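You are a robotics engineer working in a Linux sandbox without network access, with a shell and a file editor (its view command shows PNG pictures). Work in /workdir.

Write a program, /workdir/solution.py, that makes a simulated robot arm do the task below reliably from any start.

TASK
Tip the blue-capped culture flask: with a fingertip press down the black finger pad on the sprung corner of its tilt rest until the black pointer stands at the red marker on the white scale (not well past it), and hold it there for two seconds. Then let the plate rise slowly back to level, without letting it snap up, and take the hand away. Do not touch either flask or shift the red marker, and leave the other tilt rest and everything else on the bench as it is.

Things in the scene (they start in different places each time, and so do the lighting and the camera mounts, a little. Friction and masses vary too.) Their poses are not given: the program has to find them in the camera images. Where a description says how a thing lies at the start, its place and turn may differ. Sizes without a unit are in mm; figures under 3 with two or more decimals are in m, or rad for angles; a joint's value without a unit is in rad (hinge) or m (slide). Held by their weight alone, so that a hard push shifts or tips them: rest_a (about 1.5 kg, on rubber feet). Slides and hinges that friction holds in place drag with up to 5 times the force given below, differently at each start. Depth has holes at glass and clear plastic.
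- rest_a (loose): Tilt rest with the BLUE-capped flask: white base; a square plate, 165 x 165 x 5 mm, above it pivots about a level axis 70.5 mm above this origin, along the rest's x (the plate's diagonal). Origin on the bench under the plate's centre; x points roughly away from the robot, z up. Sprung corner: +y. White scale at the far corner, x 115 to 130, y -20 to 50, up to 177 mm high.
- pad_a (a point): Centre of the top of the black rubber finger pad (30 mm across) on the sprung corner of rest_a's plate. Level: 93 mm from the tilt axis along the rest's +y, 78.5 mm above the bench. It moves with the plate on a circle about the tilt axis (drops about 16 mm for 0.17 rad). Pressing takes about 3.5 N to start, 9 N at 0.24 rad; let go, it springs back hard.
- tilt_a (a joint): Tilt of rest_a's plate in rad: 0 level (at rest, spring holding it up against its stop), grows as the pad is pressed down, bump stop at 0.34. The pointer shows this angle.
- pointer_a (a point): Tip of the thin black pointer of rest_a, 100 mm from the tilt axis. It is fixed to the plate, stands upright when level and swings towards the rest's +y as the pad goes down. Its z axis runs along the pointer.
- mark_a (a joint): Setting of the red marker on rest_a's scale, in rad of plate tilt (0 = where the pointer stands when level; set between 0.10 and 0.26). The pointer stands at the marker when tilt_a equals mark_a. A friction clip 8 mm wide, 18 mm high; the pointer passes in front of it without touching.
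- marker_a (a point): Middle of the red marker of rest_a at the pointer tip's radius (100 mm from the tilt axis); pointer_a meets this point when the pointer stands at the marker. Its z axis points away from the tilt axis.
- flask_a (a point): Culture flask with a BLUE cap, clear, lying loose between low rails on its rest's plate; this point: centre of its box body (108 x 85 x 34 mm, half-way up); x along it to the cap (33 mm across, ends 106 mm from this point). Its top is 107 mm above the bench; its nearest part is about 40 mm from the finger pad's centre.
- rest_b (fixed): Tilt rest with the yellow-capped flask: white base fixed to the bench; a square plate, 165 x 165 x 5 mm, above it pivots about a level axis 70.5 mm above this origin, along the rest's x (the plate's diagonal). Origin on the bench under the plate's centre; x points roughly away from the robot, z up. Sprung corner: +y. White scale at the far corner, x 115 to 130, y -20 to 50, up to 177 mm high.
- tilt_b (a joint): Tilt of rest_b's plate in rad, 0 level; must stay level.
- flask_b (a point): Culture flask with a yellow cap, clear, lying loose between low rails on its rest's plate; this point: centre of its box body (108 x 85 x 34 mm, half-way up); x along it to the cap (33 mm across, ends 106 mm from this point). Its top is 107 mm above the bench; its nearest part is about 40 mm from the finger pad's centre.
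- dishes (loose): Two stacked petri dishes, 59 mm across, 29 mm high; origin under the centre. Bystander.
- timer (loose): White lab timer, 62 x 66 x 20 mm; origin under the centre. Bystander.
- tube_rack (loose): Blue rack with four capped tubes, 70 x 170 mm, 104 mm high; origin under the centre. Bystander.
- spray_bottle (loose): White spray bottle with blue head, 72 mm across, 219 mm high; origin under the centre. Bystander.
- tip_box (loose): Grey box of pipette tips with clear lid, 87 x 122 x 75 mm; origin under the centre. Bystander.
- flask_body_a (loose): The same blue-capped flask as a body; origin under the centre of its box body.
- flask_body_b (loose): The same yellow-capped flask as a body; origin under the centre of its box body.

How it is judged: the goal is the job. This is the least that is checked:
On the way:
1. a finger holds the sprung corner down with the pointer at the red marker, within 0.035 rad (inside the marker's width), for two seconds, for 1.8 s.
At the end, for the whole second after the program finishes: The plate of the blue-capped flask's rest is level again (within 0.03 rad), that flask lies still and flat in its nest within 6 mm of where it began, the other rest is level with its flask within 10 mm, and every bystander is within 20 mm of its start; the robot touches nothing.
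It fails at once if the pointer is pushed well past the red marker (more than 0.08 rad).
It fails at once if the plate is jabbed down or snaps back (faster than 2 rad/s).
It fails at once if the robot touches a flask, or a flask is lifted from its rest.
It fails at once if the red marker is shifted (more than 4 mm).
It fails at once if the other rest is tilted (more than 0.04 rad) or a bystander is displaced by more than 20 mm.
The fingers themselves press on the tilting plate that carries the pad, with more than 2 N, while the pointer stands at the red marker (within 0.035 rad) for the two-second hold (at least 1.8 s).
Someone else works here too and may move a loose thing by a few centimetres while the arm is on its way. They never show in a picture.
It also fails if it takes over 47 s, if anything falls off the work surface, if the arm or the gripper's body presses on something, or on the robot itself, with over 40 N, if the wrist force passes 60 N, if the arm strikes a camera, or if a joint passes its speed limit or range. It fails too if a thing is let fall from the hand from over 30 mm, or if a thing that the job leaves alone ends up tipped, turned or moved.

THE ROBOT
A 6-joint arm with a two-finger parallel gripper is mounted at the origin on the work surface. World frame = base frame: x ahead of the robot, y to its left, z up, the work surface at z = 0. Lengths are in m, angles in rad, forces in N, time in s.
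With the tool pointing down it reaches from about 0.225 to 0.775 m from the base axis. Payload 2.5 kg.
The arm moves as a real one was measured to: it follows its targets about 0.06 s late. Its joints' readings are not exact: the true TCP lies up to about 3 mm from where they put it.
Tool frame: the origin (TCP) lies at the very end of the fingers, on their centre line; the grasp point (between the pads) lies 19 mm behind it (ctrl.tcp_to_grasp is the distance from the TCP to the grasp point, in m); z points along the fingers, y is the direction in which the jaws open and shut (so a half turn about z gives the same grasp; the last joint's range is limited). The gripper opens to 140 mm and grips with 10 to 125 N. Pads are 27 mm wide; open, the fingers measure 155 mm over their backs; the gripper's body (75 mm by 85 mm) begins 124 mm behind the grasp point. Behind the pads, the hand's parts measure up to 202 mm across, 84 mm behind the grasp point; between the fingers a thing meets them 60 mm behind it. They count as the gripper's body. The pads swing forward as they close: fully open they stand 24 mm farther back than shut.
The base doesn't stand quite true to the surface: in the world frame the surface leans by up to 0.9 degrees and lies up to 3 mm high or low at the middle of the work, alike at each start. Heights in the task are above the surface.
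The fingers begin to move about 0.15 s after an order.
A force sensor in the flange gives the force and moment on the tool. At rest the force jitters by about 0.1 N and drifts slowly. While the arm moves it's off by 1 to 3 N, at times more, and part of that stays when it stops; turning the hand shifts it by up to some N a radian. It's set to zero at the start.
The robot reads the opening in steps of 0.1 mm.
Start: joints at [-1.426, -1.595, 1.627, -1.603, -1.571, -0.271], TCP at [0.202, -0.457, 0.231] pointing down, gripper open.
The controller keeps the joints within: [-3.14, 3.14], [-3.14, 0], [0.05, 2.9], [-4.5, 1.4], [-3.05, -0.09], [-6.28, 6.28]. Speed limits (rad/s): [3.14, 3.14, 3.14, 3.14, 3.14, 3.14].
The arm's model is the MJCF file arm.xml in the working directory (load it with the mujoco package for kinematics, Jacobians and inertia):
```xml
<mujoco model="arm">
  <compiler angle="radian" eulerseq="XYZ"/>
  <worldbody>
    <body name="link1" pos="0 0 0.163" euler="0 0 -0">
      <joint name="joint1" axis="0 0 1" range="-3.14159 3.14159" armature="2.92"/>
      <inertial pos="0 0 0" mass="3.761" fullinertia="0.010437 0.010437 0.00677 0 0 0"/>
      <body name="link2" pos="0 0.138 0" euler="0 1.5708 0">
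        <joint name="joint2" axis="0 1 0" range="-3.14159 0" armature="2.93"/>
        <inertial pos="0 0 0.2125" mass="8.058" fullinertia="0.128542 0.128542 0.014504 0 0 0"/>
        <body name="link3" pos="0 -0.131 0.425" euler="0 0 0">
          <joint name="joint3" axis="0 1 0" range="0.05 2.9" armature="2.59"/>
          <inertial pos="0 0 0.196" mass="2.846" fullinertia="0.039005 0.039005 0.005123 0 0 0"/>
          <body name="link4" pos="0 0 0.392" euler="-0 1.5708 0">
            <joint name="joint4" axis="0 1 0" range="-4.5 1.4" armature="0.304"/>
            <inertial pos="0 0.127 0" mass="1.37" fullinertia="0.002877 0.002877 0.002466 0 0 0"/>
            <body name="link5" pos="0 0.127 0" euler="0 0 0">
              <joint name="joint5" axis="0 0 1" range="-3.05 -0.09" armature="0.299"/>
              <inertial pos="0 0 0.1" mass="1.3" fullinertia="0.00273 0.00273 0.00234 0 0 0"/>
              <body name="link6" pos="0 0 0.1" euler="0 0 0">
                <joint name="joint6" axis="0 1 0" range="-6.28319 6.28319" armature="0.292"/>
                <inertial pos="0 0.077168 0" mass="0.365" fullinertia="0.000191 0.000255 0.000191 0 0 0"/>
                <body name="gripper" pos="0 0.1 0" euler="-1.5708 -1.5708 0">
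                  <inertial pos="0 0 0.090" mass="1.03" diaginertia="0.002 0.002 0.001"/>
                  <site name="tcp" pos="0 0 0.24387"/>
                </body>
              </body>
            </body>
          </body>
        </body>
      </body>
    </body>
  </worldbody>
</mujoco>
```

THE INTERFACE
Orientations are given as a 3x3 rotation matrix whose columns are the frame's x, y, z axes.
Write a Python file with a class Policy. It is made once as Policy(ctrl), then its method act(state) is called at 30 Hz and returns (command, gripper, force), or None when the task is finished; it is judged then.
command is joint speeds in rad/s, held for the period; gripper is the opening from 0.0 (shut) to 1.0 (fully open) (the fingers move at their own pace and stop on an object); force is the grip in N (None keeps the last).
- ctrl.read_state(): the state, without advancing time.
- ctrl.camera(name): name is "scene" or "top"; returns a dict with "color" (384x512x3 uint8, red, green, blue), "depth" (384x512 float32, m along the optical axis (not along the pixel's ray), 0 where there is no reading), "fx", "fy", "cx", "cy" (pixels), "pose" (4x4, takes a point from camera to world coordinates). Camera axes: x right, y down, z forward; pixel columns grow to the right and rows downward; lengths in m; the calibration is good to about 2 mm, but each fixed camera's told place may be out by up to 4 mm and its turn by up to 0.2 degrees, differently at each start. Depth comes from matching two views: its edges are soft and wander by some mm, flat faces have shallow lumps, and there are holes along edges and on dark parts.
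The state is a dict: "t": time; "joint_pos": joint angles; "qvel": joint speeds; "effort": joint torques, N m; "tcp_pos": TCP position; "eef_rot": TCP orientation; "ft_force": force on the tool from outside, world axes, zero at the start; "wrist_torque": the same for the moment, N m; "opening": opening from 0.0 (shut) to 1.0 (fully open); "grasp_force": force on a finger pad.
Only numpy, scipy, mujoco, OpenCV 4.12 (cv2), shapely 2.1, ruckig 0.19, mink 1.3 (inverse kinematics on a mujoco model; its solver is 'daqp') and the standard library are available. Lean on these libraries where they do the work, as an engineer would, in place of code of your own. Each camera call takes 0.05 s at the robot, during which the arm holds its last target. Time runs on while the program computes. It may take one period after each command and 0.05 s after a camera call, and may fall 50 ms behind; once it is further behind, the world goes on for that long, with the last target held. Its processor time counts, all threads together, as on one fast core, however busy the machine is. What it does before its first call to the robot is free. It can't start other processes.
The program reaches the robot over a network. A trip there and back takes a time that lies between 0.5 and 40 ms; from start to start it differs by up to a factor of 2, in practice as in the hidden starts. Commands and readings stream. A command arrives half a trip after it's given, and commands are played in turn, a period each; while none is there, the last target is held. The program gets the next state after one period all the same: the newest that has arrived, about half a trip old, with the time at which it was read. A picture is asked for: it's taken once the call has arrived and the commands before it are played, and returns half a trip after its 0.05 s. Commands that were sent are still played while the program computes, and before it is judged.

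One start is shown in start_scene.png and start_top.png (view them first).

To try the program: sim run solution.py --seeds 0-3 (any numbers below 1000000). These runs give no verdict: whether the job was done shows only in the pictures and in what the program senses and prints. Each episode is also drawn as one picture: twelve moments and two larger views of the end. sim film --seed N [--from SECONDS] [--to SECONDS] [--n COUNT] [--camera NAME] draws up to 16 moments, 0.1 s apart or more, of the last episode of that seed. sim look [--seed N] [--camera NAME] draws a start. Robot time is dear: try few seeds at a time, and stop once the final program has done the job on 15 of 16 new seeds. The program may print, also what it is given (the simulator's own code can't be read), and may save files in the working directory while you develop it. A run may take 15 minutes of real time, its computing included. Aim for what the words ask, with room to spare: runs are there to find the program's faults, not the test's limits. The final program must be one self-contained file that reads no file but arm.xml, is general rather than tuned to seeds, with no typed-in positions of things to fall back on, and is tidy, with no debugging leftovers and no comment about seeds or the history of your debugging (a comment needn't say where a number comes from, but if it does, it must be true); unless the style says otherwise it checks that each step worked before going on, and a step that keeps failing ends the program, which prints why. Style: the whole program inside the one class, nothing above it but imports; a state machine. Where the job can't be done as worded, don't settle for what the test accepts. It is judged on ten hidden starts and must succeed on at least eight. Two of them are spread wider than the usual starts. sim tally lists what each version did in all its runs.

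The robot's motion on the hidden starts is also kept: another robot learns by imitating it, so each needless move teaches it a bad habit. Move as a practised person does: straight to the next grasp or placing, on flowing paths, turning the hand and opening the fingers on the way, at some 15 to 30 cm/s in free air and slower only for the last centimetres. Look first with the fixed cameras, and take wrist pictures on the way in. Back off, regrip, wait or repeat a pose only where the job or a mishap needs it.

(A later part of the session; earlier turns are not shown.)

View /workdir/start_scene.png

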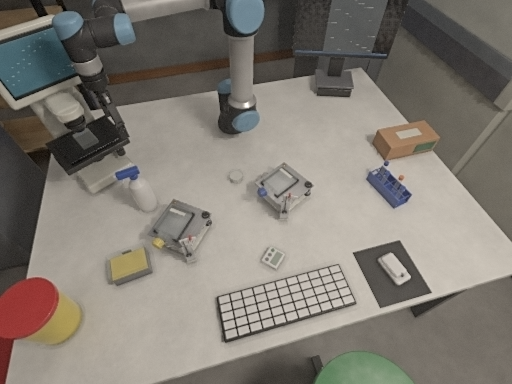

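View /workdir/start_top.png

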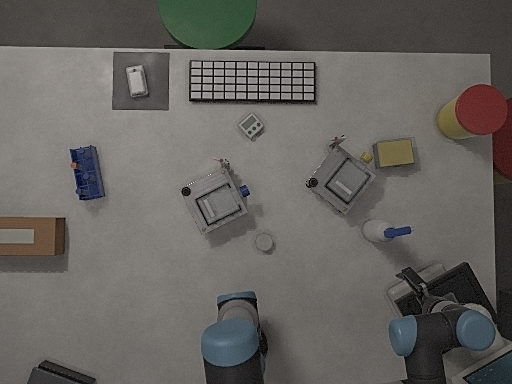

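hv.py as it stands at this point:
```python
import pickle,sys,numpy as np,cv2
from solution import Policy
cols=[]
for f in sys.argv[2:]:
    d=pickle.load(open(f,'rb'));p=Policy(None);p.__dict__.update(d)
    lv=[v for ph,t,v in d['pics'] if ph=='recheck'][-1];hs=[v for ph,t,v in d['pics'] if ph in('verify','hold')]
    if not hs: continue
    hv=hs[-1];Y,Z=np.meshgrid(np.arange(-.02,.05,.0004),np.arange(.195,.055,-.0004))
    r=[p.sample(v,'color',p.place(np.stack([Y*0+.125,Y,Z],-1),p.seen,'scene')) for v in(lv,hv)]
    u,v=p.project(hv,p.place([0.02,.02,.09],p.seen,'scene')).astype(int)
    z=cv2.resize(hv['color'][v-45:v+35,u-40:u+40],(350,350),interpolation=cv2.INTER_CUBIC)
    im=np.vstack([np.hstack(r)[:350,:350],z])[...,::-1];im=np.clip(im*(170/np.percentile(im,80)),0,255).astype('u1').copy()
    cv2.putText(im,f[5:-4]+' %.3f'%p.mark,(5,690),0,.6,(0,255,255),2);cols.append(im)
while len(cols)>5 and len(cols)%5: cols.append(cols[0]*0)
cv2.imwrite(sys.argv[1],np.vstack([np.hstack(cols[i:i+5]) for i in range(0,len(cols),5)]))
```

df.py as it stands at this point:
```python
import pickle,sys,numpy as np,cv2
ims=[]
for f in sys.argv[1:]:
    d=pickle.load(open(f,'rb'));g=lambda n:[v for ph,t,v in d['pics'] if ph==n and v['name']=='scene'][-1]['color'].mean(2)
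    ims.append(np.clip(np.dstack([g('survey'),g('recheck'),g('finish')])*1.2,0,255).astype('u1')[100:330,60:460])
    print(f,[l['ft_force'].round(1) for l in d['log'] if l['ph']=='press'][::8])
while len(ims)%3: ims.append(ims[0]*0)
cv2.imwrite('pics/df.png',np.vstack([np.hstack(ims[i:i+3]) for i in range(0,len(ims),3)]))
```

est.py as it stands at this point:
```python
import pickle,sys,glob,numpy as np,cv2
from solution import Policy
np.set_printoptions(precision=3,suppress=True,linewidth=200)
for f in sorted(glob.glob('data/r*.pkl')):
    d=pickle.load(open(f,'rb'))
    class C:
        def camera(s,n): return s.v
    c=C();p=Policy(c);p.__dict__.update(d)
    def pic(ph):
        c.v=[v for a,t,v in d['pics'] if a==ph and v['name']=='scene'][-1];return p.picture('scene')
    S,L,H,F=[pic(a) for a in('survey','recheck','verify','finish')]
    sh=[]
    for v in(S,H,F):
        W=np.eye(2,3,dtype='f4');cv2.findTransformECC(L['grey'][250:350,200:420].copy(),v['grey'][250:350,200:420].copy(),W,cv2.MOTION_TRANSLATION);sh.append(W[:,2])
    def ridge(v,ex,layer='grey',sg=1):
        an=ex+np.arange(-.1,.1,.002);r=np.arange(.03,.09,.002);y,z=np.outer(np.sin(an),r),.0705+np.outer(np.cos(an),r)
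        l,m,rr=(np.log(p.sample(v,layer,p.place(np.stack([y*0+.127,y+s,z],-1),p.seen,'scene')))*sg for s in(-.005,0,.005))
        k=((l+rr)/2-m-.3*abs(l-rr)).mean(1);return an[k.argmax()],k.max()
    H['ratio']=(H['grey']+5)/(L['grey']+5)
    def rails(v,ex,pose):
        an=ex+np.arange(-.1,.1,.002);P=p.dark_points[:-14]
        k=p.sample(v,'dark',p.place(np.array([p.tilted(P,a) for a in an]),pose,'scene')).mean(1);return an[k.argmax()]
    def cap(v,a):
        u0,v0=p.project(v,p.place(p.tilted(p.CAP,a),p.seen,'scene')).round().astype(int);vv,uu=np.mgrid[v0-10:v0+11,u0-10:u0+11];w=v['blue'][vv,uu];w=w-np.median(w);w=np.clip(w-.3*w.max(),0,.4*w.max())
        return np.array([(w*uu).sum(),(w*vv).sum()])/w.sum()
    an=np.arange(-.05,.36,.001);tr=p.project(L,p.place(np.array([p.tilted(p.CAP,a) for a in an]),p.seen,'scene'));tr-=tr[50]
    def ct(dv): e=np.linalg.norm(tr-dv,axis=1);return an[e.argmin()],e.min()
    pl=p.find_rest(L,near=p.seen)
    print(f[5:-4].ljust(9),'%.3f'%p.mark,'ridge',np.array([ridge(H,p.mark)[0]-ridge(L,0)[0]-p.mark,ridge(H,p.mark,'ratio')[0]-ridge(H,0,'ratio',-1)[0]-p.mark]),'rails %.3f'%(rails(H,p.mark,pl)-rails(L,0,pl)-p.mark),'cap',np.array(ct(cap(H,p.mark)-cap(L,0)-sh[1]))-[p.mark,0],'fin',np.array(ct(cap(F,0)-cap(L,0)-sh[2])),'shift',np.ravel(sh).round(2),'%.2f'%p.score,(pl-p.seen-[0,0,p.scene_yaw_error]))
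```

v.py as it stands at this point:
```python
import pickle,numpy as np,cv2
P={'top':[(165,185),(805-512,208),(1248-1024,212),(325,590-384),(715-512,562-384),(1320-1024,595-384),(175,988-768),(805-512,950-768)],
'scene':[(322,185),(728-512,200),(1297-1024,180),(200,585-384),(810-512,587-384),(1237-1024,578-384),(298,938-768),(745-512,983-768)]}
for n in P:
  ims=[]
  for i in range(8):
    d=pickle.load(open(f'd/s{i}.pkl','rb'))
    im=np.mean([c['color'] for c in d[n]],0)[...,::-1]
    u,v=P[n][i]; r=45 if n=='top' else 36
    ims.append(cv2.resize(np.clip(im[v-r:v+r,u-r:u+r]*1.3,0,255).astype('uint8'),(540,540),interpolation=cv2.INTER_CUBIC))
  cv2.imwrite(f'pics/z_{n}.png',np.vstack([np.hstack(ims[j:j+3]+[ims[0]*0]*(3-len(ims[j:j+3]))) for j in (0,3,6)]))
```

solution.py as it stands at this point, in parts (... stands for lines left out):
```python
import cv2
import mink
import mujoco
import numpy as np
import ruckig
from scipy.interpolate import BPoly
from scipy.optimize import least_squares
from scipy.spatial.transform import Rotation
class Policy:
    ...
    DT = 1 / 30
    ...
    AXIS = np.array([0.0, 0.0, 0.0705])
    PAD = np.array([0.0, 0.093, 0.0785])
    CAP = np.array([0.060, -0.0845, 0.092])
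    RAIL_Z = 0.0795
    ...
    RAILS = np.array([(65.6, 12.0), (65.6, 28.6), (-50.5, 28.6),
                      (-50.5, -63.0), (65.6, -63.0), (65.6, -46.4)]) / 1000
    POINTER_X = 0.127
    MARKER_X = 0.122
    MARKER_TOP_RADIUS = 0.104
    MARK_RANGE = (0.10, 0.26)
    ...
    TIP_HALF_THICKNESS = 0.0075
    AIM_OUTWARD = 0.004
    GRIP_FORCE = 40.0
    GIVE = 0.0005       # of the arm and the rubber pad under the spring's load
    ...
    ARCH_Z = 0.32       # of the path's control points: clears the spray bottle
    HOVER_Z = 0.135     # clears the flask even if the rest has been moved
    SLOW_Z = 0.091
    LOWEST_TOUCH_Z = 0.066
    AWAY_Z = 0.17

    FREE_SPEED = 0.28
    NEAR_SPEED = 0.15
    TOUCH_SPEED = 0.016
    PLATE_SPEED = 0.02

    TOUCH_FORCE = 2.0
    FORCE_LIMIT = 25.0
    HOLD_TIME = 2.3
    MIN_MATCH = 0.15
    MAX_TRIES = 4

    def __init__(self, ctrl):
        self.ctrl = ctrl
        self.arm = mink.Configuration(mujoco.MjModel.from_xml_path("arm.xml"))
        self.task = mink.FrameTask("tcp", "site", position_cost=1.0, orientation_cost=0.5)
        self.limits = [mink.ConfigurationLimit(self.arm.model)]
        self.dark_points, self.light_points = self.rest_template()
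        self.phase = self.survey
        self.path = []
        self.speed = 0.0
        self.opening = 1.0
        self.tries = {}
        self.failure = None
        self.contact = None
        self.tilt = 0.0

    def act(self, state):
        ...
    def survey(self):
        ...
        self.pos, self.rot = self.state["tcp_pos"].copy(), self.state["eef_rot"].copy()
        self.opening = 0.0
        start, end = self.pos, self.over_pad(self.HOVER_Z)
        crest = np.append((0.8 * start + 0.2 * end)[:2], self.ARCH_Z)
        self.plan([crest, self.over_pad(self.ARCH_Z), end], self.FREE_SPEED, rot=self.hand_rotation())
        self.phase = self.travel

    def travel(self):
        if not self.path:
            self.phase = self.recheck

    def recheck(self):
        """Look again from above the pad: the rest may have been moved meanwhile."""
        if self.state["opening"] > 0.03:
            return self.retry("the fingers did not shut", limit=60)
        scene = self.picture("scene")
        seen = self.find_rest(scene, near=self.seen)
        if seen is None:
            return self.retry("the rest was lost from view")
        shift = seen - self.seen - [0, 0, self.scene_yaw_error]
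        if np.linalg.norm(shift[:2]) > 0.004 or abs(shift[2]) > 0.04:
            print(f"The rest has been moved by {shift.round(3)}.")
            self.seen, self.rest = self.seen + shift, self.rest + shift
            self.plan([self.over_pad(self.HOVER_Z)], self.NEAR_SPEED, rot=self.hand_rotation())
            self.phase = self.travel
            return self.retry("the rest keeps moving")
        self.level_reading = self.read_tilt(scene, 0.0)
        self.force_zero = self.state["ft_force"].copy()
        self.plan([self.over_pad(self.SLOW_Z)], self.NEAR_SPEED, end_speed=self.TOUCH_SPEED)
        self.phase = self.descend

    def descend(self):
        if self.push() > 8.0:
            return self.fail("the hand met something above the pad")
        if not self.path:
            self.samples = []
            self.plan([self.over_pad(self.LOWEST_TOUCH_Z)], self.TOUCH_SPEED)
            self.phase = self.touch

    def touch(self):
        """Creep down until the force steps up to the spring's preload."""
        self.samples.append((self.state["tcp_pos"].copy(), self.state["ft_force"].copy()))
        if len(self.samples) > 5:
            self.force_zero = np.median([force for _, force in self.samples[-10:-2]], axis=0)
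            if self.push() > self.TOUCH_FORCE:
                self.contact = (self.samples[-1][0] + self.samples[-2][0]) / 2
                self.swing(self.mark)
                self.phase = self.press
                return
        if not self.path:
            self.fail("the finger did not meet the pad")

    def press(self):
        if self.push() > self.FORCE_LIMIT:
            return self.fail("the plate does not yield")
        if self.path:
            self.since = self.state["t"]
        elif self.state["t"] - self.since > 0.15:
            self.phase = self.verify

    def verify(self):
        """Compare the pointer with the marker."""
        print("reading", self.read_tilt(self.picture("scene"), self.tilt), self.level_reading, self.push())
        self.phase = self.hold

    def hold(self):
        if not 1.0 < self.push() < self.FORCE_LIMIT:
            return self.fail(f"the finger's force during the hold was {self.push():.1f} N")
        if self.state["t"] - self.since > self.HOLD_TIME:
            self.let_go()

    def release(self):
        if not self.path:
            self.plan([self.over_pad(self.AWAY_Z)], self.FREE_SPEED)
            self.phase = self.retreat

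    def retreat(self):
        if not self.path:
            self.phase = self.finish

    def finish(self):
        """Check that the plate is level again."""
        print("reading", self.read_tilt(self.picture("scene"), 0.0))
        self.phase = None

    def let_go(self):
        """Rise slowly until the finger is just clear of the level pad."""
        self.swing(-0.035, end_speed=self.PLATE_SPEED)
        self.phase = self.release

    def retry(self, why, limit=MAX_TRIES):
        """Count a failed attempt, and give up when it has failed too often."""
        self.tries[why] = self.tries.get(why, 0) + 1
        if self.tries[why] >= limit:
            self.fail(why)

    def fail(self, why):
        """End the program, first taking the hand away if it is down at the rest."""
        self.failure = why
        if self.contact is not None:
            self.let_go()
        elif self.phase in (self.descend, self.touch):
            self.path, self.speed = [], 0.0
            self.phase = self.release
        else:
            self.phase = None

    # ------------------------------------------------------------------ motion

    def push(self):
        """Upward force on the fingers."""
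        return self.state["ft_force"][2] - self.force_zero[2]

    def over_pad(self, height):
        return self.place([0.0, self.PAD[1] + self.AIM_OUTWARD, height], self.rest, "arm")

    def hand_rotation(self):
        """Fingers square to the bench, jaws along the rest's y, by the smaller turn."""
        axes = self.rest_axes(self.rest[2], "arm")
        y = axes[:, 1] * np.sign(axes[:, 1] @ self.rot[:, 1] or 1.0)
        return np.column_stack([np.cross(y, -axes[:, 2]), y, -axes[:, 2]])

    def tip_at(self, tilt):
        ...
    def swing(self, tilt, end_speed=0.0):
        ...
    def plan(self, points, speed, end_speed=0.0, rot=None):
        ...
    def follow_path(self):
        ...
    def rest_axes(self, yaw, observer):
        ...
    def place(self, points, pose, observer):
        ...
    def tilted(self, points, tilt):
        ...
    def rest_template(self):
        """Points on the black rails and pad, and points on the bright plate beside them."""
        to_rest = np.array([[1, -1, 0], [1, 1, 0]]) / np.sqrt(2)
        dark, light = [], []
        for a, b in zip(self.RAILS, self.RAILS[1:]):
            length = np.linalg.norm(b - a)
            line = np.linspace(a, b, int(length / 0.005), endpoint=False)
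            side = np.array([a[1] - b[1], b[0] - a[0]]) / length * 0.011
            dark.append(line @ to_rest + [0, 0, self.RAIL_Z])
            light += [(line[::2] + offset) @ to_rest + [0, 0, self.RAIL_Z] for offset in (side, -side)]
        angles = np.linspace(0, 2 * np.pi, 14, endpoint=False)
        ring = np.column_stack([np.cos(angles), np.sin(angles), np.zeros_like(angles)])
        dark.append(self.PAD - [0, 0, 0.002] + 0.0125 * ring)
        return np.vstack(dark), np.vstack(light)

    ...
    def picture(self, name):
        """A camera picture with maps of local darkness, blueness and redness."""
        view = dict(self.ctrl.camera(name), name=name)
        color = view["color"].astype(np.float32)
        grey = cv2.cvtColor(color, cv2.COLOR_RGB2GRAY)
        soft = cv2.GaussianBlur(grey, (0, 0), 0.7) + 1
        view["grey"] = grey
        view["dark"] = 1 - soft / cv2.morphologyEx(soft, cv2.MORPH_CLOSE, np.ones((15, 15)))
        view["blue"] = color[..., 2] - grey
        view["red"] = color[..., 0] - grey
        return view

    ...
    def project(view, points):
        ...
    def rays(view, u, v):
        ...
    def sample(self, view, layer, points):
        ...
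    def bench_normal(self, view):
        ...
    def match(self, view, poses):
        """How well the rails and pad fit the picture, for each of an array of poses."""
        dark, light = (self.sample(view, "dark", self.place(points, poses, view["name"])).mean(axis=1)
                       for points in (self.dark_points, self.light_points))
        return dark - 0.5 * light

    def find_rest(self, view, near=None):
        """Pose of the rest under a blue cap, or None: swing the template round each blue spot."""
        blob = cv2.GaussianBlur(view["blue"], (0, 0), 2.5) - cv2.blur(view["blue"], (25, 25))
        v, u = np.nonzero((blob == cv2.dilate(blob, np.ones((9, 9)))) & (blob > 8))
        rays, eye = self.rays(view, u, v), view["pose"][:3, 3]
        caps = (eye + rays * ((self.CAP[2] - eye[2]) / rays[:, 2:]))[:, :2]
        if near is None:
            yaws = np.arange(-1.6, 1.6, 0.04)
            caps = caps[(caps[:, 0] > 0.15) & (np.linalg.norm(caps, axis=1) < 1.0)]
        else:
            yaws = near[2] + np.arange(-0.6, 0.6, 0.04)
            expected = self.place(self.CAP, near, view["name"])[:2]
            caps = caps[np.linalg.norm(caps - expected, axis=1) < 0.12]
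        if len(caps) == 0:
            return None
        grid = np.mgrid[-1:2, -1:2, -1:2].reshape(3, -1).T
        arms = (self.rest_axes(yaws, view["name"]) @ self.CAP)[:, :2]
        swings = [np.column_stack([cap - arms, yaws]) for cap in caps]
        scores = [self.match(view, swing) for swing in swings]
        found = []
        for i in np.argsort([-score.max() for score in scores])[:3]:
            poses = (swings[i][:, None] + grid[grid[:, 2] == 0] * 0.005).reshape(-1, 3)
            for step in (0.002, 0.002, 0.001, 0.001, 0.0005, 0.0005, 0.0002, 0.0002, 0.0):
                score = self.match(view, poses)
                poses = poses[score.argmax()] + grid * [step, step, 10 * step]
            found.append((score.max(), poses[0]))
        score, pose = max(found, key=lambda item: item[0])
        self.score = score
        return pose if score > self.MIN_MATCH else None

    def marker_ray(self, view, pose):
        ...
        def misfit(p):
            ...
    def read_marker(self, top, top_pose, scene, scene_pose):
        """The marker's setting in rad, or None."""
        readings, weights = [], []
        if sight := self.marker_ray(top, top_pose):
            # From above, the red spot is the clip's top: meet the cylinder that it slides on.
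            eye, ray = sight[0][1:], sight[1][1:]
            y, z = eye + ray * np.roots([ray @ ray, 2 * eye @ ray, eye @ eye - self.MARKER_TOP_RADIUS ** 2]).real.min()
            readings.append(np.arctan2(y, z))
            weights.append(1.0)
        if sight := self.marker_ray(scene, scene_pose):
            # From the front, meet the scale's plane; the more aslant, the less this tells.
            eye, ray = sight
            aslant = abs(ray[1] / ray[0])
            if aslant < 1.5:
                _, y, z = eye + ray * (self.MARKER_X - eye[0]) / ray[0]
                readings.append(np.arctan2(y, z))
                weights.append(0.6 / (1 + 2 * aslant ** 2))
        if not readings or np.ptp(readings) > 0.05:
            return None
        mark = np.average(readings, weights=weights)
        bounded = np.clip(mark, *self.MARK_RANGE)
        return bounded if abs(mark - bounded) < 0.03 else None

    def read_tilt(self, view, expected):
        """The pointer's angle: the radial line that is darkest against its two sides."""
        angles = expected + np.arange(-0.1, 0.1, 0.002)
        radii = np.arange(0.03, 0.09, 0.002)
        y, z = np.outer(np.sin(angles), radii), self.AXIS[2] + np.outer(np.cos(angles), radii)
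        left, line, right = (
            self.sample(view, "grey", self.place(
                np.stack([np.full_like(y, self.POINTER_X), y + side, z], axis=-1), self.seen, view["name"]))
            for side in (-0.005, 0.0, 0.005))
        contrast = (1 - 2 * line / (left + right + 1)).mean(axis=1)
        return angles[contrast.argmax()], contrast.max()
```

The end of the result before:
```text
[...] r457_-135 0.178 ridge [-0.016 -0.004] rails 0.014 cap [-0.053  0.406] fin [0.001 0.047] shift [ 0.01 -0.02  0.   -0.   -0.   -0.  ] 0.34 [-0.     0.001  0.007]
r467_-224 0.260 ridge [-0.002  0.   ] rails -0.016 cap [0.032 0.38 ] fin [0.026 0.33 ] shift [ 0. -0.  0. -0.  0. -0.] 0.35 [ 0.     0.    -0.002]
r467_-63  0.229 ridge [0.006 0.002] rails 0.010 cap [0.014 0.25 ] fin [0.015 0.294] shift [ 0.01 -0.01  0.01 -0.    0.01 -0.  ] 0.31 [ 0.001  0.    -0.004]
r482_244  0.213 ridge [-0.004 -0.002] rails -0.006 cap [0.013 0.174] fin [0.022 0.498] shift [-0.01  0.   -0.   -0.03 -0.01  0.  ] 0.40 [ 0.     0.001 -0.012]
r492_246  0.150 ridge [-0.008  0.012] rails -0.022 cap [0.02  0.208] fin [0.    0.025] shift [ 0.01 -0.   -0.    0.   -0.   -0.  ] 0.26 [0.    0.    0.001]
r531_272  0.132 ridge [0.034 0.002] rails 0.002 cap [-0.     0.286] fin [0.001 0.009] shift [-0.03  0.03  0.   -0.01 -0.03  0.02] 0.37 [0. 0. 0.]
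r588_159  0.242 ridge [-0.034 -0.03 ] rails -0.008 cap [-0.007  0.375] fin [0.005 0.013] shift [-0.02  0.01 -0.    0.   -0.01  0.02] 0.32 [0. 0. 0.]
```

```bash
cd /workdir; python - <<'E'
s=open('solution.py').read()
def rep(a,b):
    global s
    assert s.count(a)==1,a
    s=s.replace(a,b)
def between(a,b,new):
    global s
    i=s.index(a);j=s.index(b,i) if b else len(s)
    s=s[:i]+new+s[j:]
between('    def travel(self):','    def let_go(self):','''    def travel(self):
        if not self.path:
            self.phase = self.recheck

    def recheck(self):
        """Above the pad: make sure that the hand is ready and the rest is still there."""
        if self.state["opening"] > 0.03:
            return self.retry("the fingers did not shut", limit=60)
        if np.linalg.norm(self.state["tcp_pos"] - self.pos) > 0.01:
            return self.retry("the hand did not arrive above the pad", limit=30)
        if self.rest_in_place():
            self.force_zero = self.state["ft_force"].copy()
            self.plan([self.over_pad(self.SLOW_Z)], self.NEAR_SPEED, end_speed=self.TOUCH_SPEED)
            self.phase = self.descend

    def descend(self):
        if self.push() > self.BUMP_FORCE:
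            self.fail("the hand met something above the pad")
        elif not self.path and self.rest_in_place():
            self.creep()

    def touch(self):
        """Creep down until the force steps up to the spring's preload and stays there."""
        self.samples.append((self.state["tcp_pos"].copy(), self.state["ft_force"].copy()))
        places, forces = map(np.array, zip(*self.samples[-12:]))
        if len(forces) > 6:
            self.force_zero = np.median(forces[:-3], axis=0)
            if np.all(forces[-2:, 2] - self.force_zero[2] > self.TOUCH_FORCE):
                self.contact = places[-3:-1].mean(axis=0)
                self.samples = []
                self.swing(self.mark)
                self.phase = self.press
                return
        if not self.path:
            self.fail("the finger did not meet the pad")

    def press(self):
        self.samples.append(self.push())
        if self.push() > self.FORCE_LIMIT:
            self.fail("the plate does not yield")
        elif len(self.samples) == 6 and np.median(self.samples) < self.TOUCH_FORCE / 2:
            self.contact, self.tilt = None, 0.0
            self.creep()
            self.retry("the finger found no hold on the pad")
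        elif self.path:
            self.since = self.state["t"]
        elif self.state["t"] - self.since > self.SETTLE_TIME:
            self.phase = self.verify

    def verify(self):
        """Gauge the tilt by the pointer, the rails and the finger's travel; trim it if it is off."""
        scene = self.picture("scene")
        gauges = np.array([self.pointer_tilt(scene), self.rails_tilt(scene), self.tilt])
        tilt = gauges[abs(gauges - np.median(gauges)) < self.GAUGE_SPREAD].mean()
        print(f"Tilt {tilt:.3f} rad (pointer, rails, finger: {gauges.round(3)}).")
        if abs(tilt - self.mark) < self.TRIM_ABOVE:
            self.phase = self.hold
        else:
            self.swing(self.tilt + np.clip(self.mark - tilt, -self.MAX_TRIM, self.MAX_TRIM))
            self.phase = self.press
            self.retry("the pointer does not come to the marker")

    def hold(self):
        if not self.TOUCH_FORCE < self.push() < self.FORCE_LIMIT:
            self.retry("the finger's force was not steady during the hold")
        elif self.state["t"] - self.since > self.HOLD_TIME:
            self.let_go()

    def release(self):
        if not self.path:
            self.contact = None
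            self.plan([self.over_pad(self.AWAY_Z)], self.FREE_SPEED)
            self.phase = self.retreat

    def retreat(self):
        if not self.path:
            self.phase = self.finish

    def finish(self):
        if self.failure or abs(self.rails_tilt(self.picture("scene"))) < 0.03:
            self.phase = None
        else:
            self.retry("the plate did not come back to level")

    # ------------------------------------------------------------- transitions

    def rest_in_place(self):
        """Look whether someone has moved the rest; if so, head for its new place."""
        scene = self.picture("scene")
        seen = self.find_rest(scene, near=self.seen)
        if seen is None:
            self.retry("the rest was lost from view")
            return False
        shift = seen - self.seen - [0, 0, self.scene_yaw_error]
        if np.linalg.norm(shift[:2]) < 0.005 and abs(shift[2]) < 0.05:
            self.level_view, self.level_pose = scene, seen
            return True
        print(f"The rest has been moved by {shift.round(3)}.")
        above = self.over_pad(self.HOVER_Z)
        self.seen, self.rest, self.speed = self.seen + shift, self.rest + shift, 0.0
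        self.plan([above, above, self.over_pad(self.HOVER_Z)], self.NEAR_SPEED, rot=self.hand_rotation())
        self.phase = self.travel
        self.retry("the rest keeps moving")
        return False

    def creep(self):
        self.samples = []
        self.plan([self.over_pad(self.LOWEST_TOUCH_Z)], self.TOUCH_SPEED)
        self.phase = self.touch

''')
rep('''        elif self.phase in (self.descend, self.touch):
''','''        elif self.phase in (self.travel, self.descend, self.touch):
''')
rep('''    TOUCH_FORCE = 2.0
    FORCE_LIMIT = 25.0
    HOLD_TIME = 2.3
''','''    TOUCH_FORCE = 1.8
    BUMP_FORCE = 8.0
    FORCE_LIMIT = 25.0

    SETTLE_TIME = 0.15
    HOLD_TIME = 2.3
    GAUGE_SPREAD = 0.03
    TRIM_ABOVE = 0.01
    MAX_TRIM = 0.03
''')
rep('''        self.limits = [mink.ConfigurationLimit(self.arm.model)]
''','''        self.limits = [mink.ConfigurationLimit(self.arm.model),
                       mink.VelocityLimit(self.arm.model, {f"joint{i}": 1.2 for i in range(1, 7)})]
''')
rep("self.dark_points, self.light_points = self.rest_template()","self.rail_points, self.pad_points, self.light_points = self.rest_template()")
rep('''"""Points on the black rails and pad, and points on the bright plate beside them."""''','''"""Points on the black rails, on the black pad, and on the bright plate beside the rails."""''')
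rep('''        dark.append(self.PAD - [0, 0, 0.002] + 0.0125 * ring)
        return np.vstack(dark), np.vstack(light)''','''        return np.vstack(dark), self.PAD - [0, 0, 0.002] + 0.0125 * ring, np.vstack(light)''')
rep("(self.dark_points, self.light_points))","(np.vstack([self.rail_points, self.pad_points]), self.light_points))")
rep('''        self.score = score
''','')
rep('''        view["grey"] = grey
''','''        view["log"] = np.log(grey + 5)
''')
rep('''maps of local darkness, blueness and redness''','''maps of log brightness, local darkness, blueness and redness''')
rep('''[:, :2]
        if near is None:''','''[:, :2]
        depth = cv2.medianBlur(view["depth"], 5)[v, u]
        caps = caps[(depth == 0) | (abs(eye[2] + rays[:, 2] * depth - self.CAP[2]) < 0.06)]
        if near is None:''')
rep('''            y, z = eye + ray * np.roots([ray @ ray, 2 * eye @ ray, eye @ eye - self.MARKER_TOP_RADIUS ** 2]).real.min()
''','''            crossings = np.roots([ray @ ray, 2 * eye @ ray, eye @ eye - self.MARKER_TOP_RADIUS ** 2])
            y, z = eye + ray * crossings.real.min()
''')
between('    def read_tilt',None,'''    def pointer_tilt(self, view):
        """The pointer's swing: from the thin line that has brightened since the level
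        picture to the one that has darkened."""
        change = dict(view, log=view["log"] - self.level_view["log"])
        angles = np.arange(-0.06, 0.36, 0.002)
        radii = np.arange(0.03, 0.09, 0.002)
        y, z = np.outer(np.sin(angles), radii), self.AXIS[2] + np.outer(np.cos(angles), radii)
        lines = (np.stack([np.full_like(y, self.POINTER_X), y + side, z], axis=-1)
                 for side in (-0.005, 0.0, 0.005))
        left, middle, right = (self.sample(change, "log", self.place(line, self.seen, "scene"))
                               for line in lines)
        darkened = ((left + right) / 2 - middle).mean(axis=1)
        lopsided = 0.3 * abs(left - right).mean(axis=1)
        now = np.where(angles > 0.06, darkened - lopsided, -np.inf).argmax()
        before = np.where(angles < 0.06, -darkened - lopsided, -np.inf).argmax()
        return angles[now] - angles[before]

    def rails_tilt(self, view):
        """The plate's tilt since the level picture, from where its rails are seen."""
        angles = np.arange(-0.06, 0.36, 0.002)
        rails = self.place([self.tilted(self.rail_points, a) for a in angles], self.level_pose, "scene")
        now, before = (angles[self.sample(v, "dark", rails).mean(axis=1).argmax()]
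                       for v in (view, self.level_view))
        return now - before
''')
open('solution.py','w').write(s)
E
cat > est.py <<'E'
import pickle,sys,glob,numpy as np,cv2,time
from solution import Policy
np.set_printoptions(precision=3,suppress=True,linewidth=200)
for f in sorted(glob.glob('data/r*.pkl')):
    d=pickle.load(open(f,'rb'))
    class C:
        def camera(s,n): return s.v
    c=C();p=Policy(c);p.__dict__.update(d)
    def pic(ph,n='scene'):
        c.v=[v for a,t,v in d['pics'] if a in ph and v['name']==n][-1];return p.picture(n)
    L,H,F=[pic(a) for a in(('recheck','descend'),'verify','finish')]
    p.level_view=L;p.level_pose=p.find_rest(L,near=p.seen);T=pic('survey','top');pt=p.find_rest(T)
    t=time.process_time()
    print(f[5:-4].ljust(9),'%.3f'%p.tilt,np.array([p.pointer_tilt(H),p.rails_tilt(H),p.rails_tilt(F)])-[p.mark,p.mark,0],(p.level_pose-p.seen-[0,0,p.scene_yaw_error]),p.match(L,p.level_pose[None]),p.match(T,pt[None]),round(time.process_time()-t,3))
E
sed -i "s/'%.3f'%p.tilt/'%.3f'%p.mark/" est.py; python est.py
```

```text
r427_231  0.210 [0.022 0.012 0.   ] [-0.    -0.    -0.005] [0.315] [0.51] 0.007
r446_85   0.197 [-0.003 -0.005 -0.002] [-0.001 -0.    -0.009] [0.337] [0.608] 0.007
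r457_-135 0.178 [-0.008  0.014 -0.006] [-0.     0.001  0.007] [0.341] [0.574] 0.007
r467_-224 0.260 [ 0.002 -0.016 -0.006] [ 0.     0.    -0.002] [0.348] [0.537] 0.007
r467_-63  0.229 [0.003 0.015 0.   ] [ 0.001  0.    -0.004] [0.307] [0.595] 0.007
r482_244  0.213 [-0.001 -0.005 -0.01 ] [ 0.     0.001 -0.012] [0.395] [0.53] 0.007
r492_246  0.150 [ 0.01  -0.022 -0.01 ] [0.    0.    0.001] [0.26] [0.562] 0.007
r531_272  0.132 [ 0.006 -0.002  0.   ] [0. 0. 0.] [0.368] [0.585] 0.007
r588_159  0.242 [-0.032 -0.008  0.   ] [0. 0. 0.] [0.319] [0.502] 0.007
```

```bash
cd /workdir; cat > fake.py <<'E'

_Q=Policy
class Policy(_Q):
    LATE=False
    def survey(s):
        super().survey()
        d=np.array(OFF); s.rest=s.rest+d; s.seen=s.seen+d; s.skip=s.LATE
        crest=np.append((0.8*s.pos+0.2*s.over_pad(s.HOVER_Z))[:2],s.ARCH_Z)
        s.plan([crest,s.over_pad(s.ARCH_Z),s.over_pad(s.HOVER_Z)],s.FREE_SPEED,rot=s.hand_rotation())
    def rest_in_place(s):
        if s.skip: s.skip=False; return True
        return super().rest_in_place()
E
(cat solution.py dbg.py fake.py; echo "OFF=[0.03,-0.04,0.2]") > devA.py; (cat solution.py dbg.py fake.py; echo "OFF=[-0.025,0.02,-0.1]; Policy.LATE=True") > devB.py; cat solution.py dbg.py > dev.py
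mkdir -p old; mv data/r*.pkl old/
sim run devA.py --seeds 12-13 | grep -v drawn; sim run devB.py --seeds 14 | grep -v drawn;  sim run dev.py --seeds 10,15,16,17 | grep -v drawn; python est.py; python hv.py pics/hv.png data/r*.pkl; python df.py data/r*.pkl >/dev/null
```

View /workdir/pics/hv.png

```text
seed 12: ran (11.32 s)
  peaks (forces smoothed over 0.04 s; joint_speed as a share of its limit): {'wrist_N': 7.91, 'joint_speed': 0.22}
  printed:
    Rest at [ 0.547 -0.184 -0.285], marker at 0.163 rad.
    The rest has been moved by [-0.031  0.043 -0.222].
    Tilt 0.154 rad (pointer, rails, finger: [0.154 0.146 0.163]).
    Done.
    data/r546_-181.pkl
seed 13: ran (11.4 s)
  peaks (forces smoothed over 0.04 s; joint_speed as a share of its limit): {'wrist_N': 8.1, 'joint_speed': 0.2}
  printed:
    Rest at [ 0.553 -0.151 -0.212], marker at 0.164 rad.
    The rest has been moved by [-0.03   0.04  -0.202].
    Tilt 0.159 rad (pointer, rails, finger: [0.154 0.16  0.164]).
    Done.
    data/r553_-151.pkl
2 run
seed 14: ran (11.87 s)
  peaks (forces smoothed over 0.04 s; joint_speed as a share of its limit): {'wrist_N': 8.26, 'joint_speed': 0.19}
  printed:
    Rest at [ 0.491 -0.304  0.327], marker at 0.179 rad.
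    The rest has been moved by [ 0.025 -0.02   0.102].
    Tilt 0.171 rad (pointer, rails, finger: [0.182 0.152 0.179]).
    Done.
    data/r491_-304.pkl
1 run
seed 10: ran (12.89 s)
  peaks (forces smoothed over 0.04 s; joint_speed as a share of its limit): {'wrist_N': 10.32, 'joint_speed': 0.22}
  printed:
    Rest at [ 0.588  0.159 -0.31 ], marker at 0.242 rad.
    Tilt 0.225 rad (pointer, rails, finger: [0.208 0.226 0.242]).
    Tilt 0.238 rad (pointer, rails, finger: [0.216 0.238 0.259]).
    Done.
    data/r588_159.pkl
seed 15: ran (12.52 s)
  peaks (forces smoothed over 0.04 s; joint_speed as a share of its limit): {'wrist_N': 9.61, 'joint_speed': 0.26}
  printed:
    Rest at [ 0.464  0.264 -0.408], marker at 0.233 rad.
    Tilt 0.235 rad (pointer, rails, finger: [0.226 0.246 0.233]).
    Done.
    data/r464_264.pkl
seed 16: ran (11.18 s)
  peaks (forces smoothed over 0.04 s; joint_speed as a share of its limit): {'wrist_N': 10.85, 'joint_speed': 0.18}
  printed:
    Rest at [ 0.519 -0.301 -0.142], marker at 0.254 rad.
    Tilt 0.255 rad (pointer, rails, finger: [0.252 0.258 0.254]).
    Done.
    data/r519_-301.pkl
seed 17: ran (10.95 s)
  peaks (forces smoothed over 0.04 s; joint_speed as a share of its limit): {'wrist_N': 6.75, 'joint_speed': 0.25}
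  printed:
    Rest at [ 0.465  0.123 -0.117], marker at 0.113 rad.
    Tilt 0.109 rad (pointer, rails, finger: [0.12  0.094 0.113]).
    Done.
    data/r465_123.pkl
4 run
r464_264  0.233 [-0.007  0.013 -0.002] [-0.     0.     0.006] [0.379] [0.501] 0.007
r465_123  0.113 [ 0.007 -0.019  0.   ] [0.001 0.001 0.002] [0.421] [0.526] 0.007
r491_-304 0.179 [ 0.003 -0.027  0.   ] [-0.001  0.     0.005] [0.359] [0.54] 0.007
r519_-301 0.254 [-0.002  0.004  0.   ] [-0.     0.     0.008] [0.416] [0.616] 0.007
r546_-181 0.163 [-0.009 -0.017  0.   ] [ 0.001 -0.002  0.021] [0.352] [0.601] 0.007
r553_-151 0.164 [-0.01  -0.004  0.   ] [-0.     0.001  0.005] [0.382] [0.524] 0.007
r588_159  0.242 [-0.026 -0.004  0.   ] [0.    0.    0.003] [0.319] [0.502] 0.007
```

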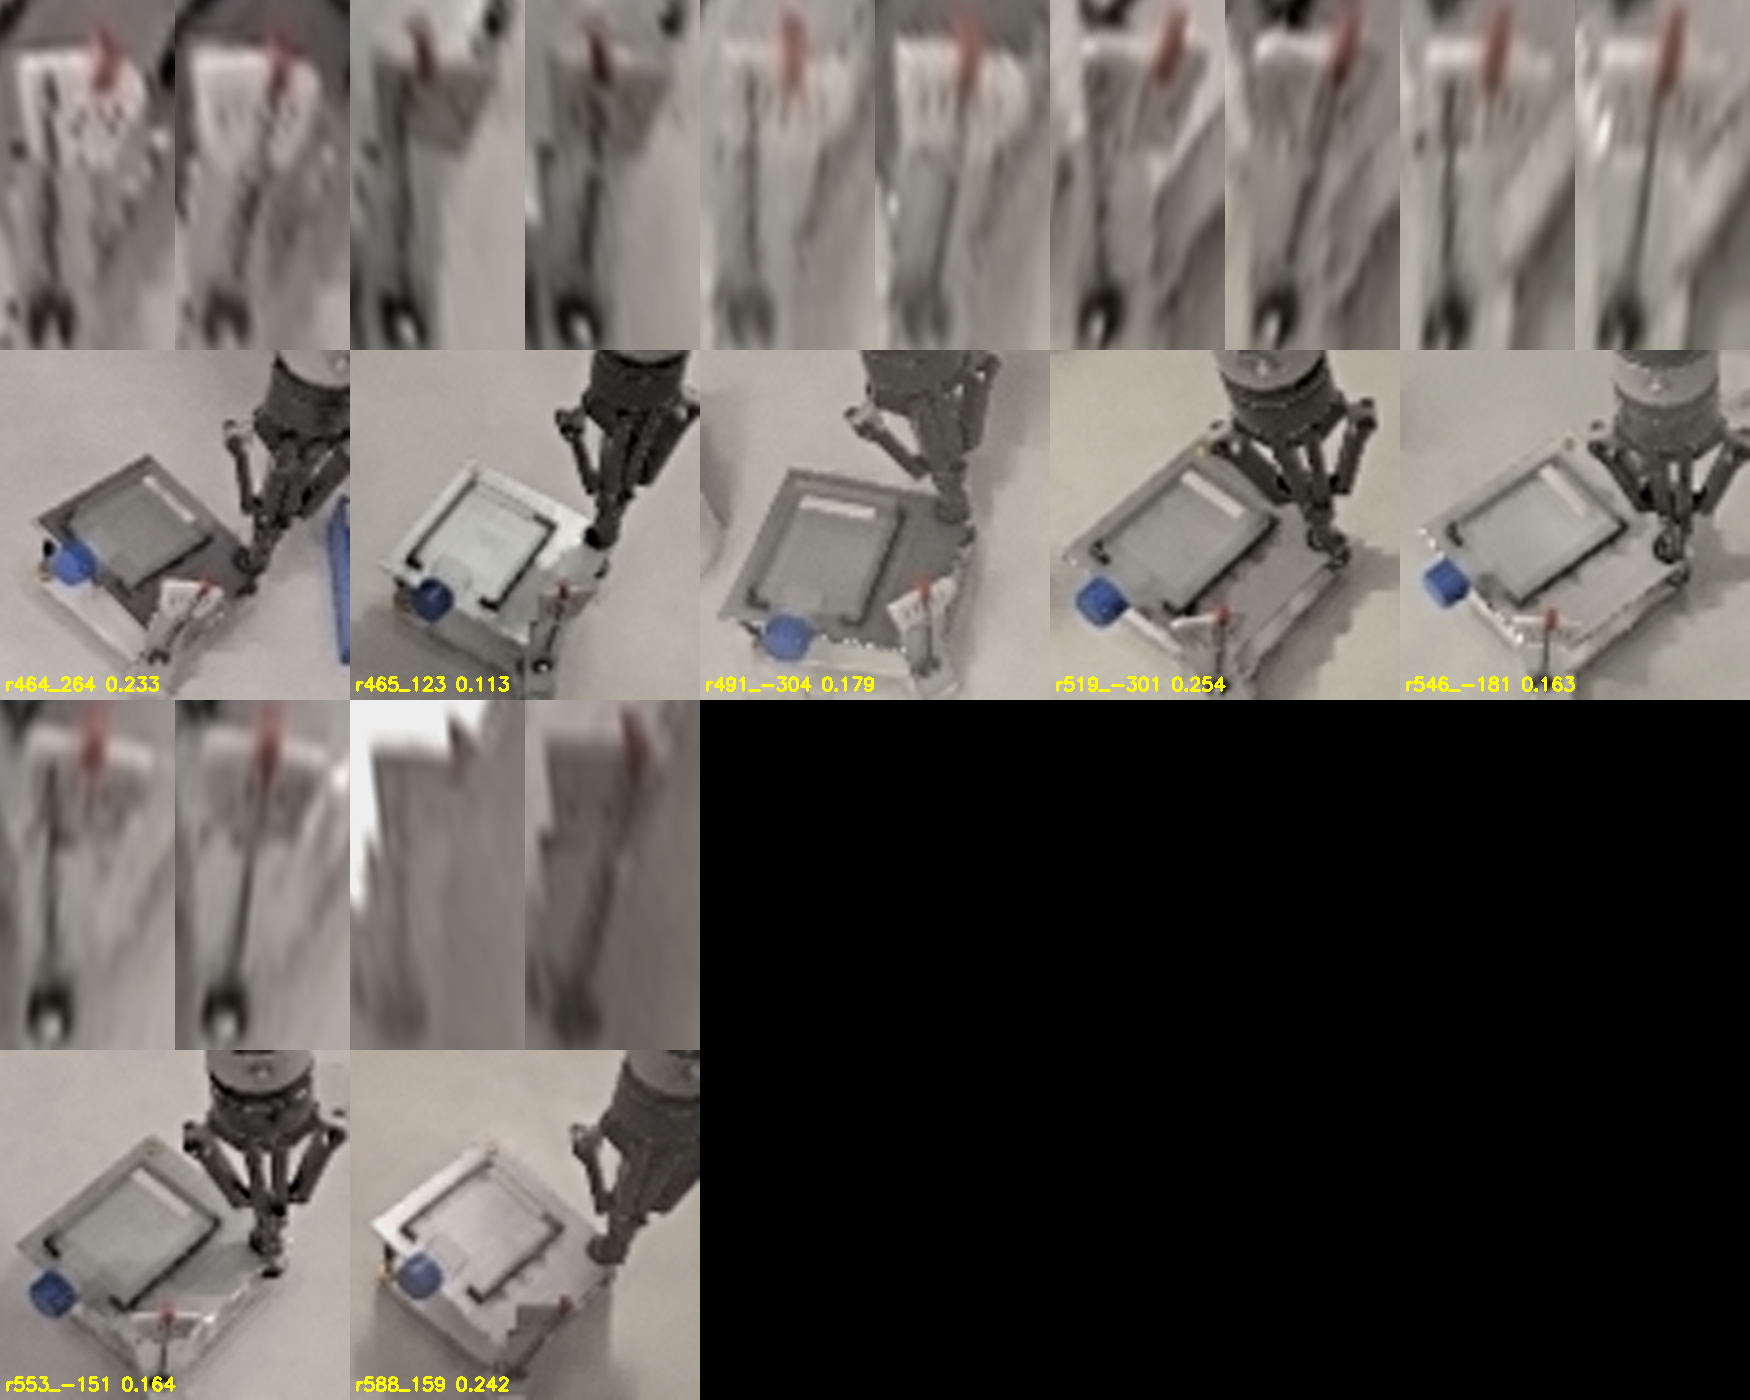

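```bash
cd /workdir; cat > cl.py <<'E'
import pickle,sys,numpy as np,cv2
from solution import Policy
ims=[]
for f in sys.argv[1:]:
    d=pickle.load(open(f,'rb'));p=Policy(None);p.__dict__.update(d)
    hv=[v for ph,t,v in d['pics'] if ph=='verify'][-1]
    Y,Z=np.meshgrid(np.arange(0,.18,.0004),np.arange(.25,.03,-.0004))
    im=p.sample(hv,'color',p.place(np.stack([Y*0+.0,Y,Z],-1),p.seen,'scene'))[...,::-1].copy()
    q=p.tilted(np.array([[0,0,.073],[0,.0535,.073],[0,.0535,.107],[0,0,.107]]),p.tilt);px=lambda q:np.c_[q[:,1]/.0004,(.25-q[:,2])/.0004].astype('i4')
    cv2.polylines(im,[px(q)],False,(0,255,255));cv2.polylines(im,[px(p.tilted(np.array([[0,.078,.0785],[0,.108,.0785]]),p.tilt))],False,(0,0,255));ims.append(im)
cv2.imwrite('pics/cl.png',np.hstack(ims))
E
python cl.py data/r519_-301.pkl data/r546_-181.pkl data/r553_-151.pkl old/r446_85.pkl
```

View /workdir/pics/cl.png

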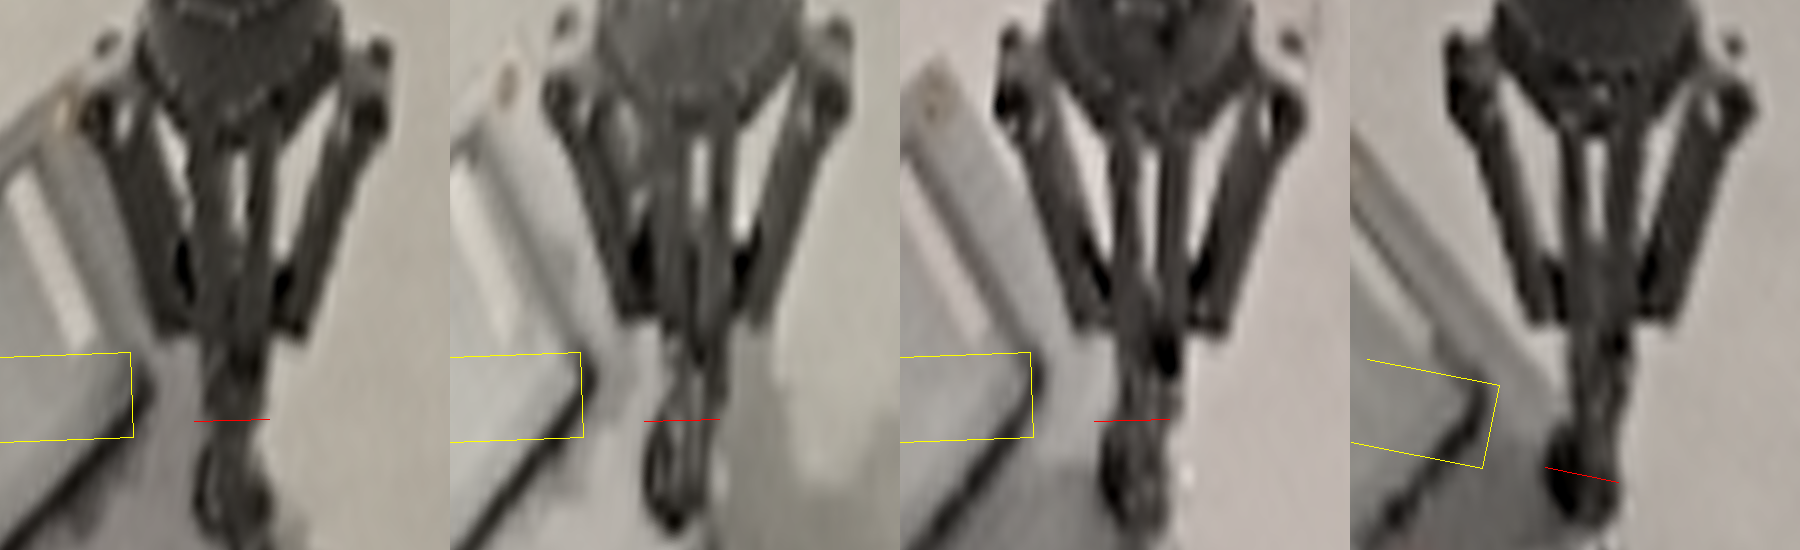

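```bash
cd /workdir; cat > off2.py <<'E'
import pickle,numpy as np,glob
from solution import Policy
class Y(Policy):
    def picture(s,n):
        v=super().picture(n);v['blue']=-v['blue'];return v
S=[]
for i in range(8):
    d=pickle.load(open(f'd/s{i}.pkl','rb'));S.append({n:d[n][1] for n in('top','scene')});st=d['state']
for f in glob.glob('data/r*.pkl')+glob.glob('old/r*.pkl'):
    S.append({v['name']:v for a,t,v in pickle.load(open(f,'rb'))['pics'] if a=='survey'})
for s in S:
    class C:
        def camera(_,n): return s[n]
    p=Y(C());p.act(st);v=0;low=1
    while p.path: v=max(v,abs(p.follow_path()).max())
    if p.tries: print('  !!',p.tries)
    else: print('   vmax %.2f'%v,'ik err %.5f'%np.linalg.norm(p.task.compute_error(p.arm)),'%.3f'%p.scene_yaw_error)
E
python off2.py | paste - -; sed -n 1,125p solution.py; awk 'length>110' solution.py
```

```text
Rest at [ 0.607 -0.269  0.342], marker at 0.239 rad.	   vmax 0.58 ik err 0.00000 -0.002
Rest at [ 0.543  0.309 -0.269], marker at 0.105 rad.	   vmax 0.79 ik err 0.00000 0.002
Rest at [ 0.6   -0.225 -0.413], marker at 0.252 rad.	   vmax 0.58 ik err 0.00000 -0.003
Rest at [ 0.538  0.12  -0.12 ], marker at 0.152 rad.	   vmax 0.73 ik err 0.00000 -0.018
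Rest at [ 0.518 -0.297 -0.652], marker at 0.244 rad.	   vmax 0.57 ik err 0.00000 -0.002
Rest at [ 0.582  0.17  -0.895], marker at 0.161 rad.	   vmax 0.68 ik err 0.00000 0.020
Rest at [ 0.537 -0.131 -0.123], marker at 0.107 rad.	   vmax 0.64 ik err 0.00000 0.007
Rest at [0.564 0.24  0.585], marker at 0.252 rad.	   vmax 1.36 ik err 0.00000 -0.005
Rest at [ 0.435 -0.177 -0.17 ], marker at 0.156 rad.	   vmax 0.65 ik err 0.00000 -0.009
Rest at [0.649 0.12  0.429], marker at 0.123 rad.	   vmax 1.34 ik err 0.00000 -0.010
Rest at [ 0.514 -0.209  0.033], marker at 0.123 rad.	   vmax 0.62 ik err 0.00000 0.005
Rest at [ 0.468 -0.191  0.165], marker at 0.193 rad.	   vmax 0.64 ik err 0.00000 0.002
Rest at [ 0.497  0.259 -0.15 ], marker at 0.189 rad.	   vmax 0.82 ik err 0.00000 -0.017
Rest at [ 0.526  0.344 -0.392], marker at 0.166 rad.	   vmax 0.81 ik err 0.00000 -0.010
Rest at [ 0.463  0.123 -0.003], marker at 0.189 rad.	   vmax 0.82 ik err 0.00000 -0.010
Rest at [ 0.538  0.12  -0.12 ], marker at 0.152 rad.	   vmax 0.73 ik err 0.00000 -0.018
Rest at [ 0.514 -0.209  0.033], marker at 0.123 rad.	   vmax 0.62 ik err 0.00000 0.005
Rest at [ 0.607 -0.269  0.342], marker at 0.238 rad.	   vmax 0.58 ik err 0.00000 -0.002
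Rest at [ 0.541 -0.235 -0.337], marker at 0.133 rad.	   vmax 0.60 ik err 0.00000 -0.002
Rest at [ 0.543  0.308 -0.267], marker at 0.102 rad.	   vmax 0.79 ik err 0.00000 0.000
Rest at [ 0.451 -0.209 -0.767], marker at 0.204 rad.	   vmax 0.61 ik err 0.00000 -0.003
Rest at [ 0.6   -0.225 -0.413], marker at 0.254 rad.	   vmax 0.58 ik err 0.00000 -0.003
Rest at [0.611 0.128 0.022], marker at 0.145 rad.	   vmax 0.70 ik err 0.00000 -0.002
Rest at [ 0.537 -0.131 -0.12 ], marker at 0.105 rad.	   vmax 0.64 ik err 0.00000 0.003
import cv2
import mink
import mujoco
import numpy as np
import ruckig
from scipy.interpolate import BPoly
from scipy.optimize import least_squares
from scipy.spatial.transform import Rotation


class Policy:
    """Tips the blue-capped flask's rest to its red marker, holds it, and lets it rise.

    States: survey > travel > recheck > descend > touch > press > verify > hold >
    release > retreat > finish.  Each state is a method that plans a path or
    inspects the sensors; act() plays the current path.  A rest's pose is
    (x, y, yaw) on the bench.  Units are m, rad, N and s.
    """

    DT = 1 / 30

    # The tilt rest, in its own frame.
    AXIS = np.array([0.0, 0.0, 0.0705])
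    PAD = np.array([0.0, 0.093, 0.0785])
    CAP = np.array([0.060, -0.0845, 0.092])
    RAIL_Z = 0.0795
    # Corners of the black rails, along and across the flask (which lies at -45 degrees).
    RAILS = np.array([(65.6, 12.0), (65.6, 28.6), (-50.5, 28.6),
                      (-50.5, -63.0), (65.6, -63.0), (65.6, -46.4)]) / 1000
    POINTER_X = 0.127
    MARKER_X = 0.122
    MARKER_TOP_RADIUS = 0.104
    MARK_RANGE = (0.10, 0.26)

    # The hand.  Once the plate leans, only the fingertips' inner edge bears on the pad.
    TIP_HALF_THICKNESS = 0.0075
    AIM_OUTWARD = 0.004
    GRIP_FORCE = 40.0
    GIVE = 0.0005       # of the arm and the rubber pad under the spring's load

    # Heights above the bench.
    ARCH_Z = 0.32       # of the path's control points: clears the spray bottle
    HOVER_Z = 0.135     # clears the flask even if the rest has been moved
    SLOW_Z = 0.091
    LOWEST_TOUCH_Z = 0.066
    AWAY_Z = 0.17

    FREE_SPEED = 0.28
    NEAR_SPEED = 0.15
    TOUCH_SPEED = 0.016
    PLATE_SPEED = 0.02

    TOUCH_FORCE = 1.8
    BUMP_FORCE = 8.0
    FORCE_LIMIT = 25.0

    SETTLE_TIME = 0.15
    HOLD_TIME = 2.3
    GAUGE_SPREAD = 0.03
    TRIM_ABOVE = 0.01
    MAX_TRIM = 0.03
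    MIN_MATCH = 0.15
    MAX_TRIES = 4

    def __init__(self, ctrl):
        self.ctrl = ctrl
        self.arm = mink.Configuration(mujoco.MjModel.from_xml_path("arm.xml"))
        self.task = mink.FrameTask("tcp", "site", position_cost=1.0, orientation_cost=0.5)
        self.limits = [mink.ConfigurationLimit(self.arm.model),
                       mink.VelocityLimit(self.arm.model, {f"joint{i}": 1.2 for i in range(1, 7)})]
        self.rail_points, self.pad_points, self.light_points = self.rest_template()
        self.phase = self.survey
        self.path = []
        self.speed = 0.0
        self.opening = 1.0
        self.tries = {}
        self.failure = None
        self.contact = None
        self.tilt = 0.0

    def act(self, state):
        self.state = state
        while self.phase is not None:
            phase = self.phase
            phase()
            if self.phase == phase:
                return self.follow_path(), self.opening, self.GRIP_FORCE
        print(f"Failed: {self.failure}" if self.failure else "Done.")
        return None

    # ------------------------------------------------------------------ states

    def survey(self):
        """Find the rest with both cameras and read its marker."""
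        top, scene = self.picture("top"), self.picture("scene")
        self.up = {view["name"]: self.bench_normal(view) for view in (top, scene)}
        seen_top = self.find_rest(top)
        seen_scene = None if seen_top is None else self.find_rest(scene, near=seen_top)
        if seen_scene is None or np.linalg.norm(seen_scene[:2] - seen_top[:2]) > 0.03:
            return self.retry("the blue-capped flask's rest was not found")
        self.seen = np.append(seen_scene[:2], seen_top[2])
        self.scene_yaw_error = seen_scene[2] - seen_top[2]
        self.mark = self.read_marker(top, seen_top, scene, self.seen)
        if self.mark is None:
            return self.retry("the red marker could not be read")
        # The cameras' calibration errors are independent, so their mean is the best guess.
        self.rest = 0.55 * seen_top + 0.45 * self.seen
        self.up["arm"] = (self.up["top"] + self.up["scene"]) / 2
        print(f"Rest at {self.rest.round(3)}, marker at {self.mark:.3f} rad.")

        self.arm.update(self.state["joint_pos"])
        self.pos, self.rot = self.state["tcp_pos"].copy(), self.state["eef_rot"].copy()
        self.opening = 0.0
        start, end = self.pos, self.over_pad(self.HOVER_Z)
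        crest = np.append((0.8 * start + 0.2 * end)[:2], self.ARCH_Z)
        self.plan([crest, self.over_pad(self.ARCH_Z), end], self.FREE_SPEED, rot=self.hand_rotation())
        self.phase = self.travel

    def travel(self):
        if not self.path:
            self.phase = self.recheck

    def recheck(self):
        """Above the pad: make sure that the hand is ready and the rest is still there."""
        if self.state["opening"] > 0.03:
```

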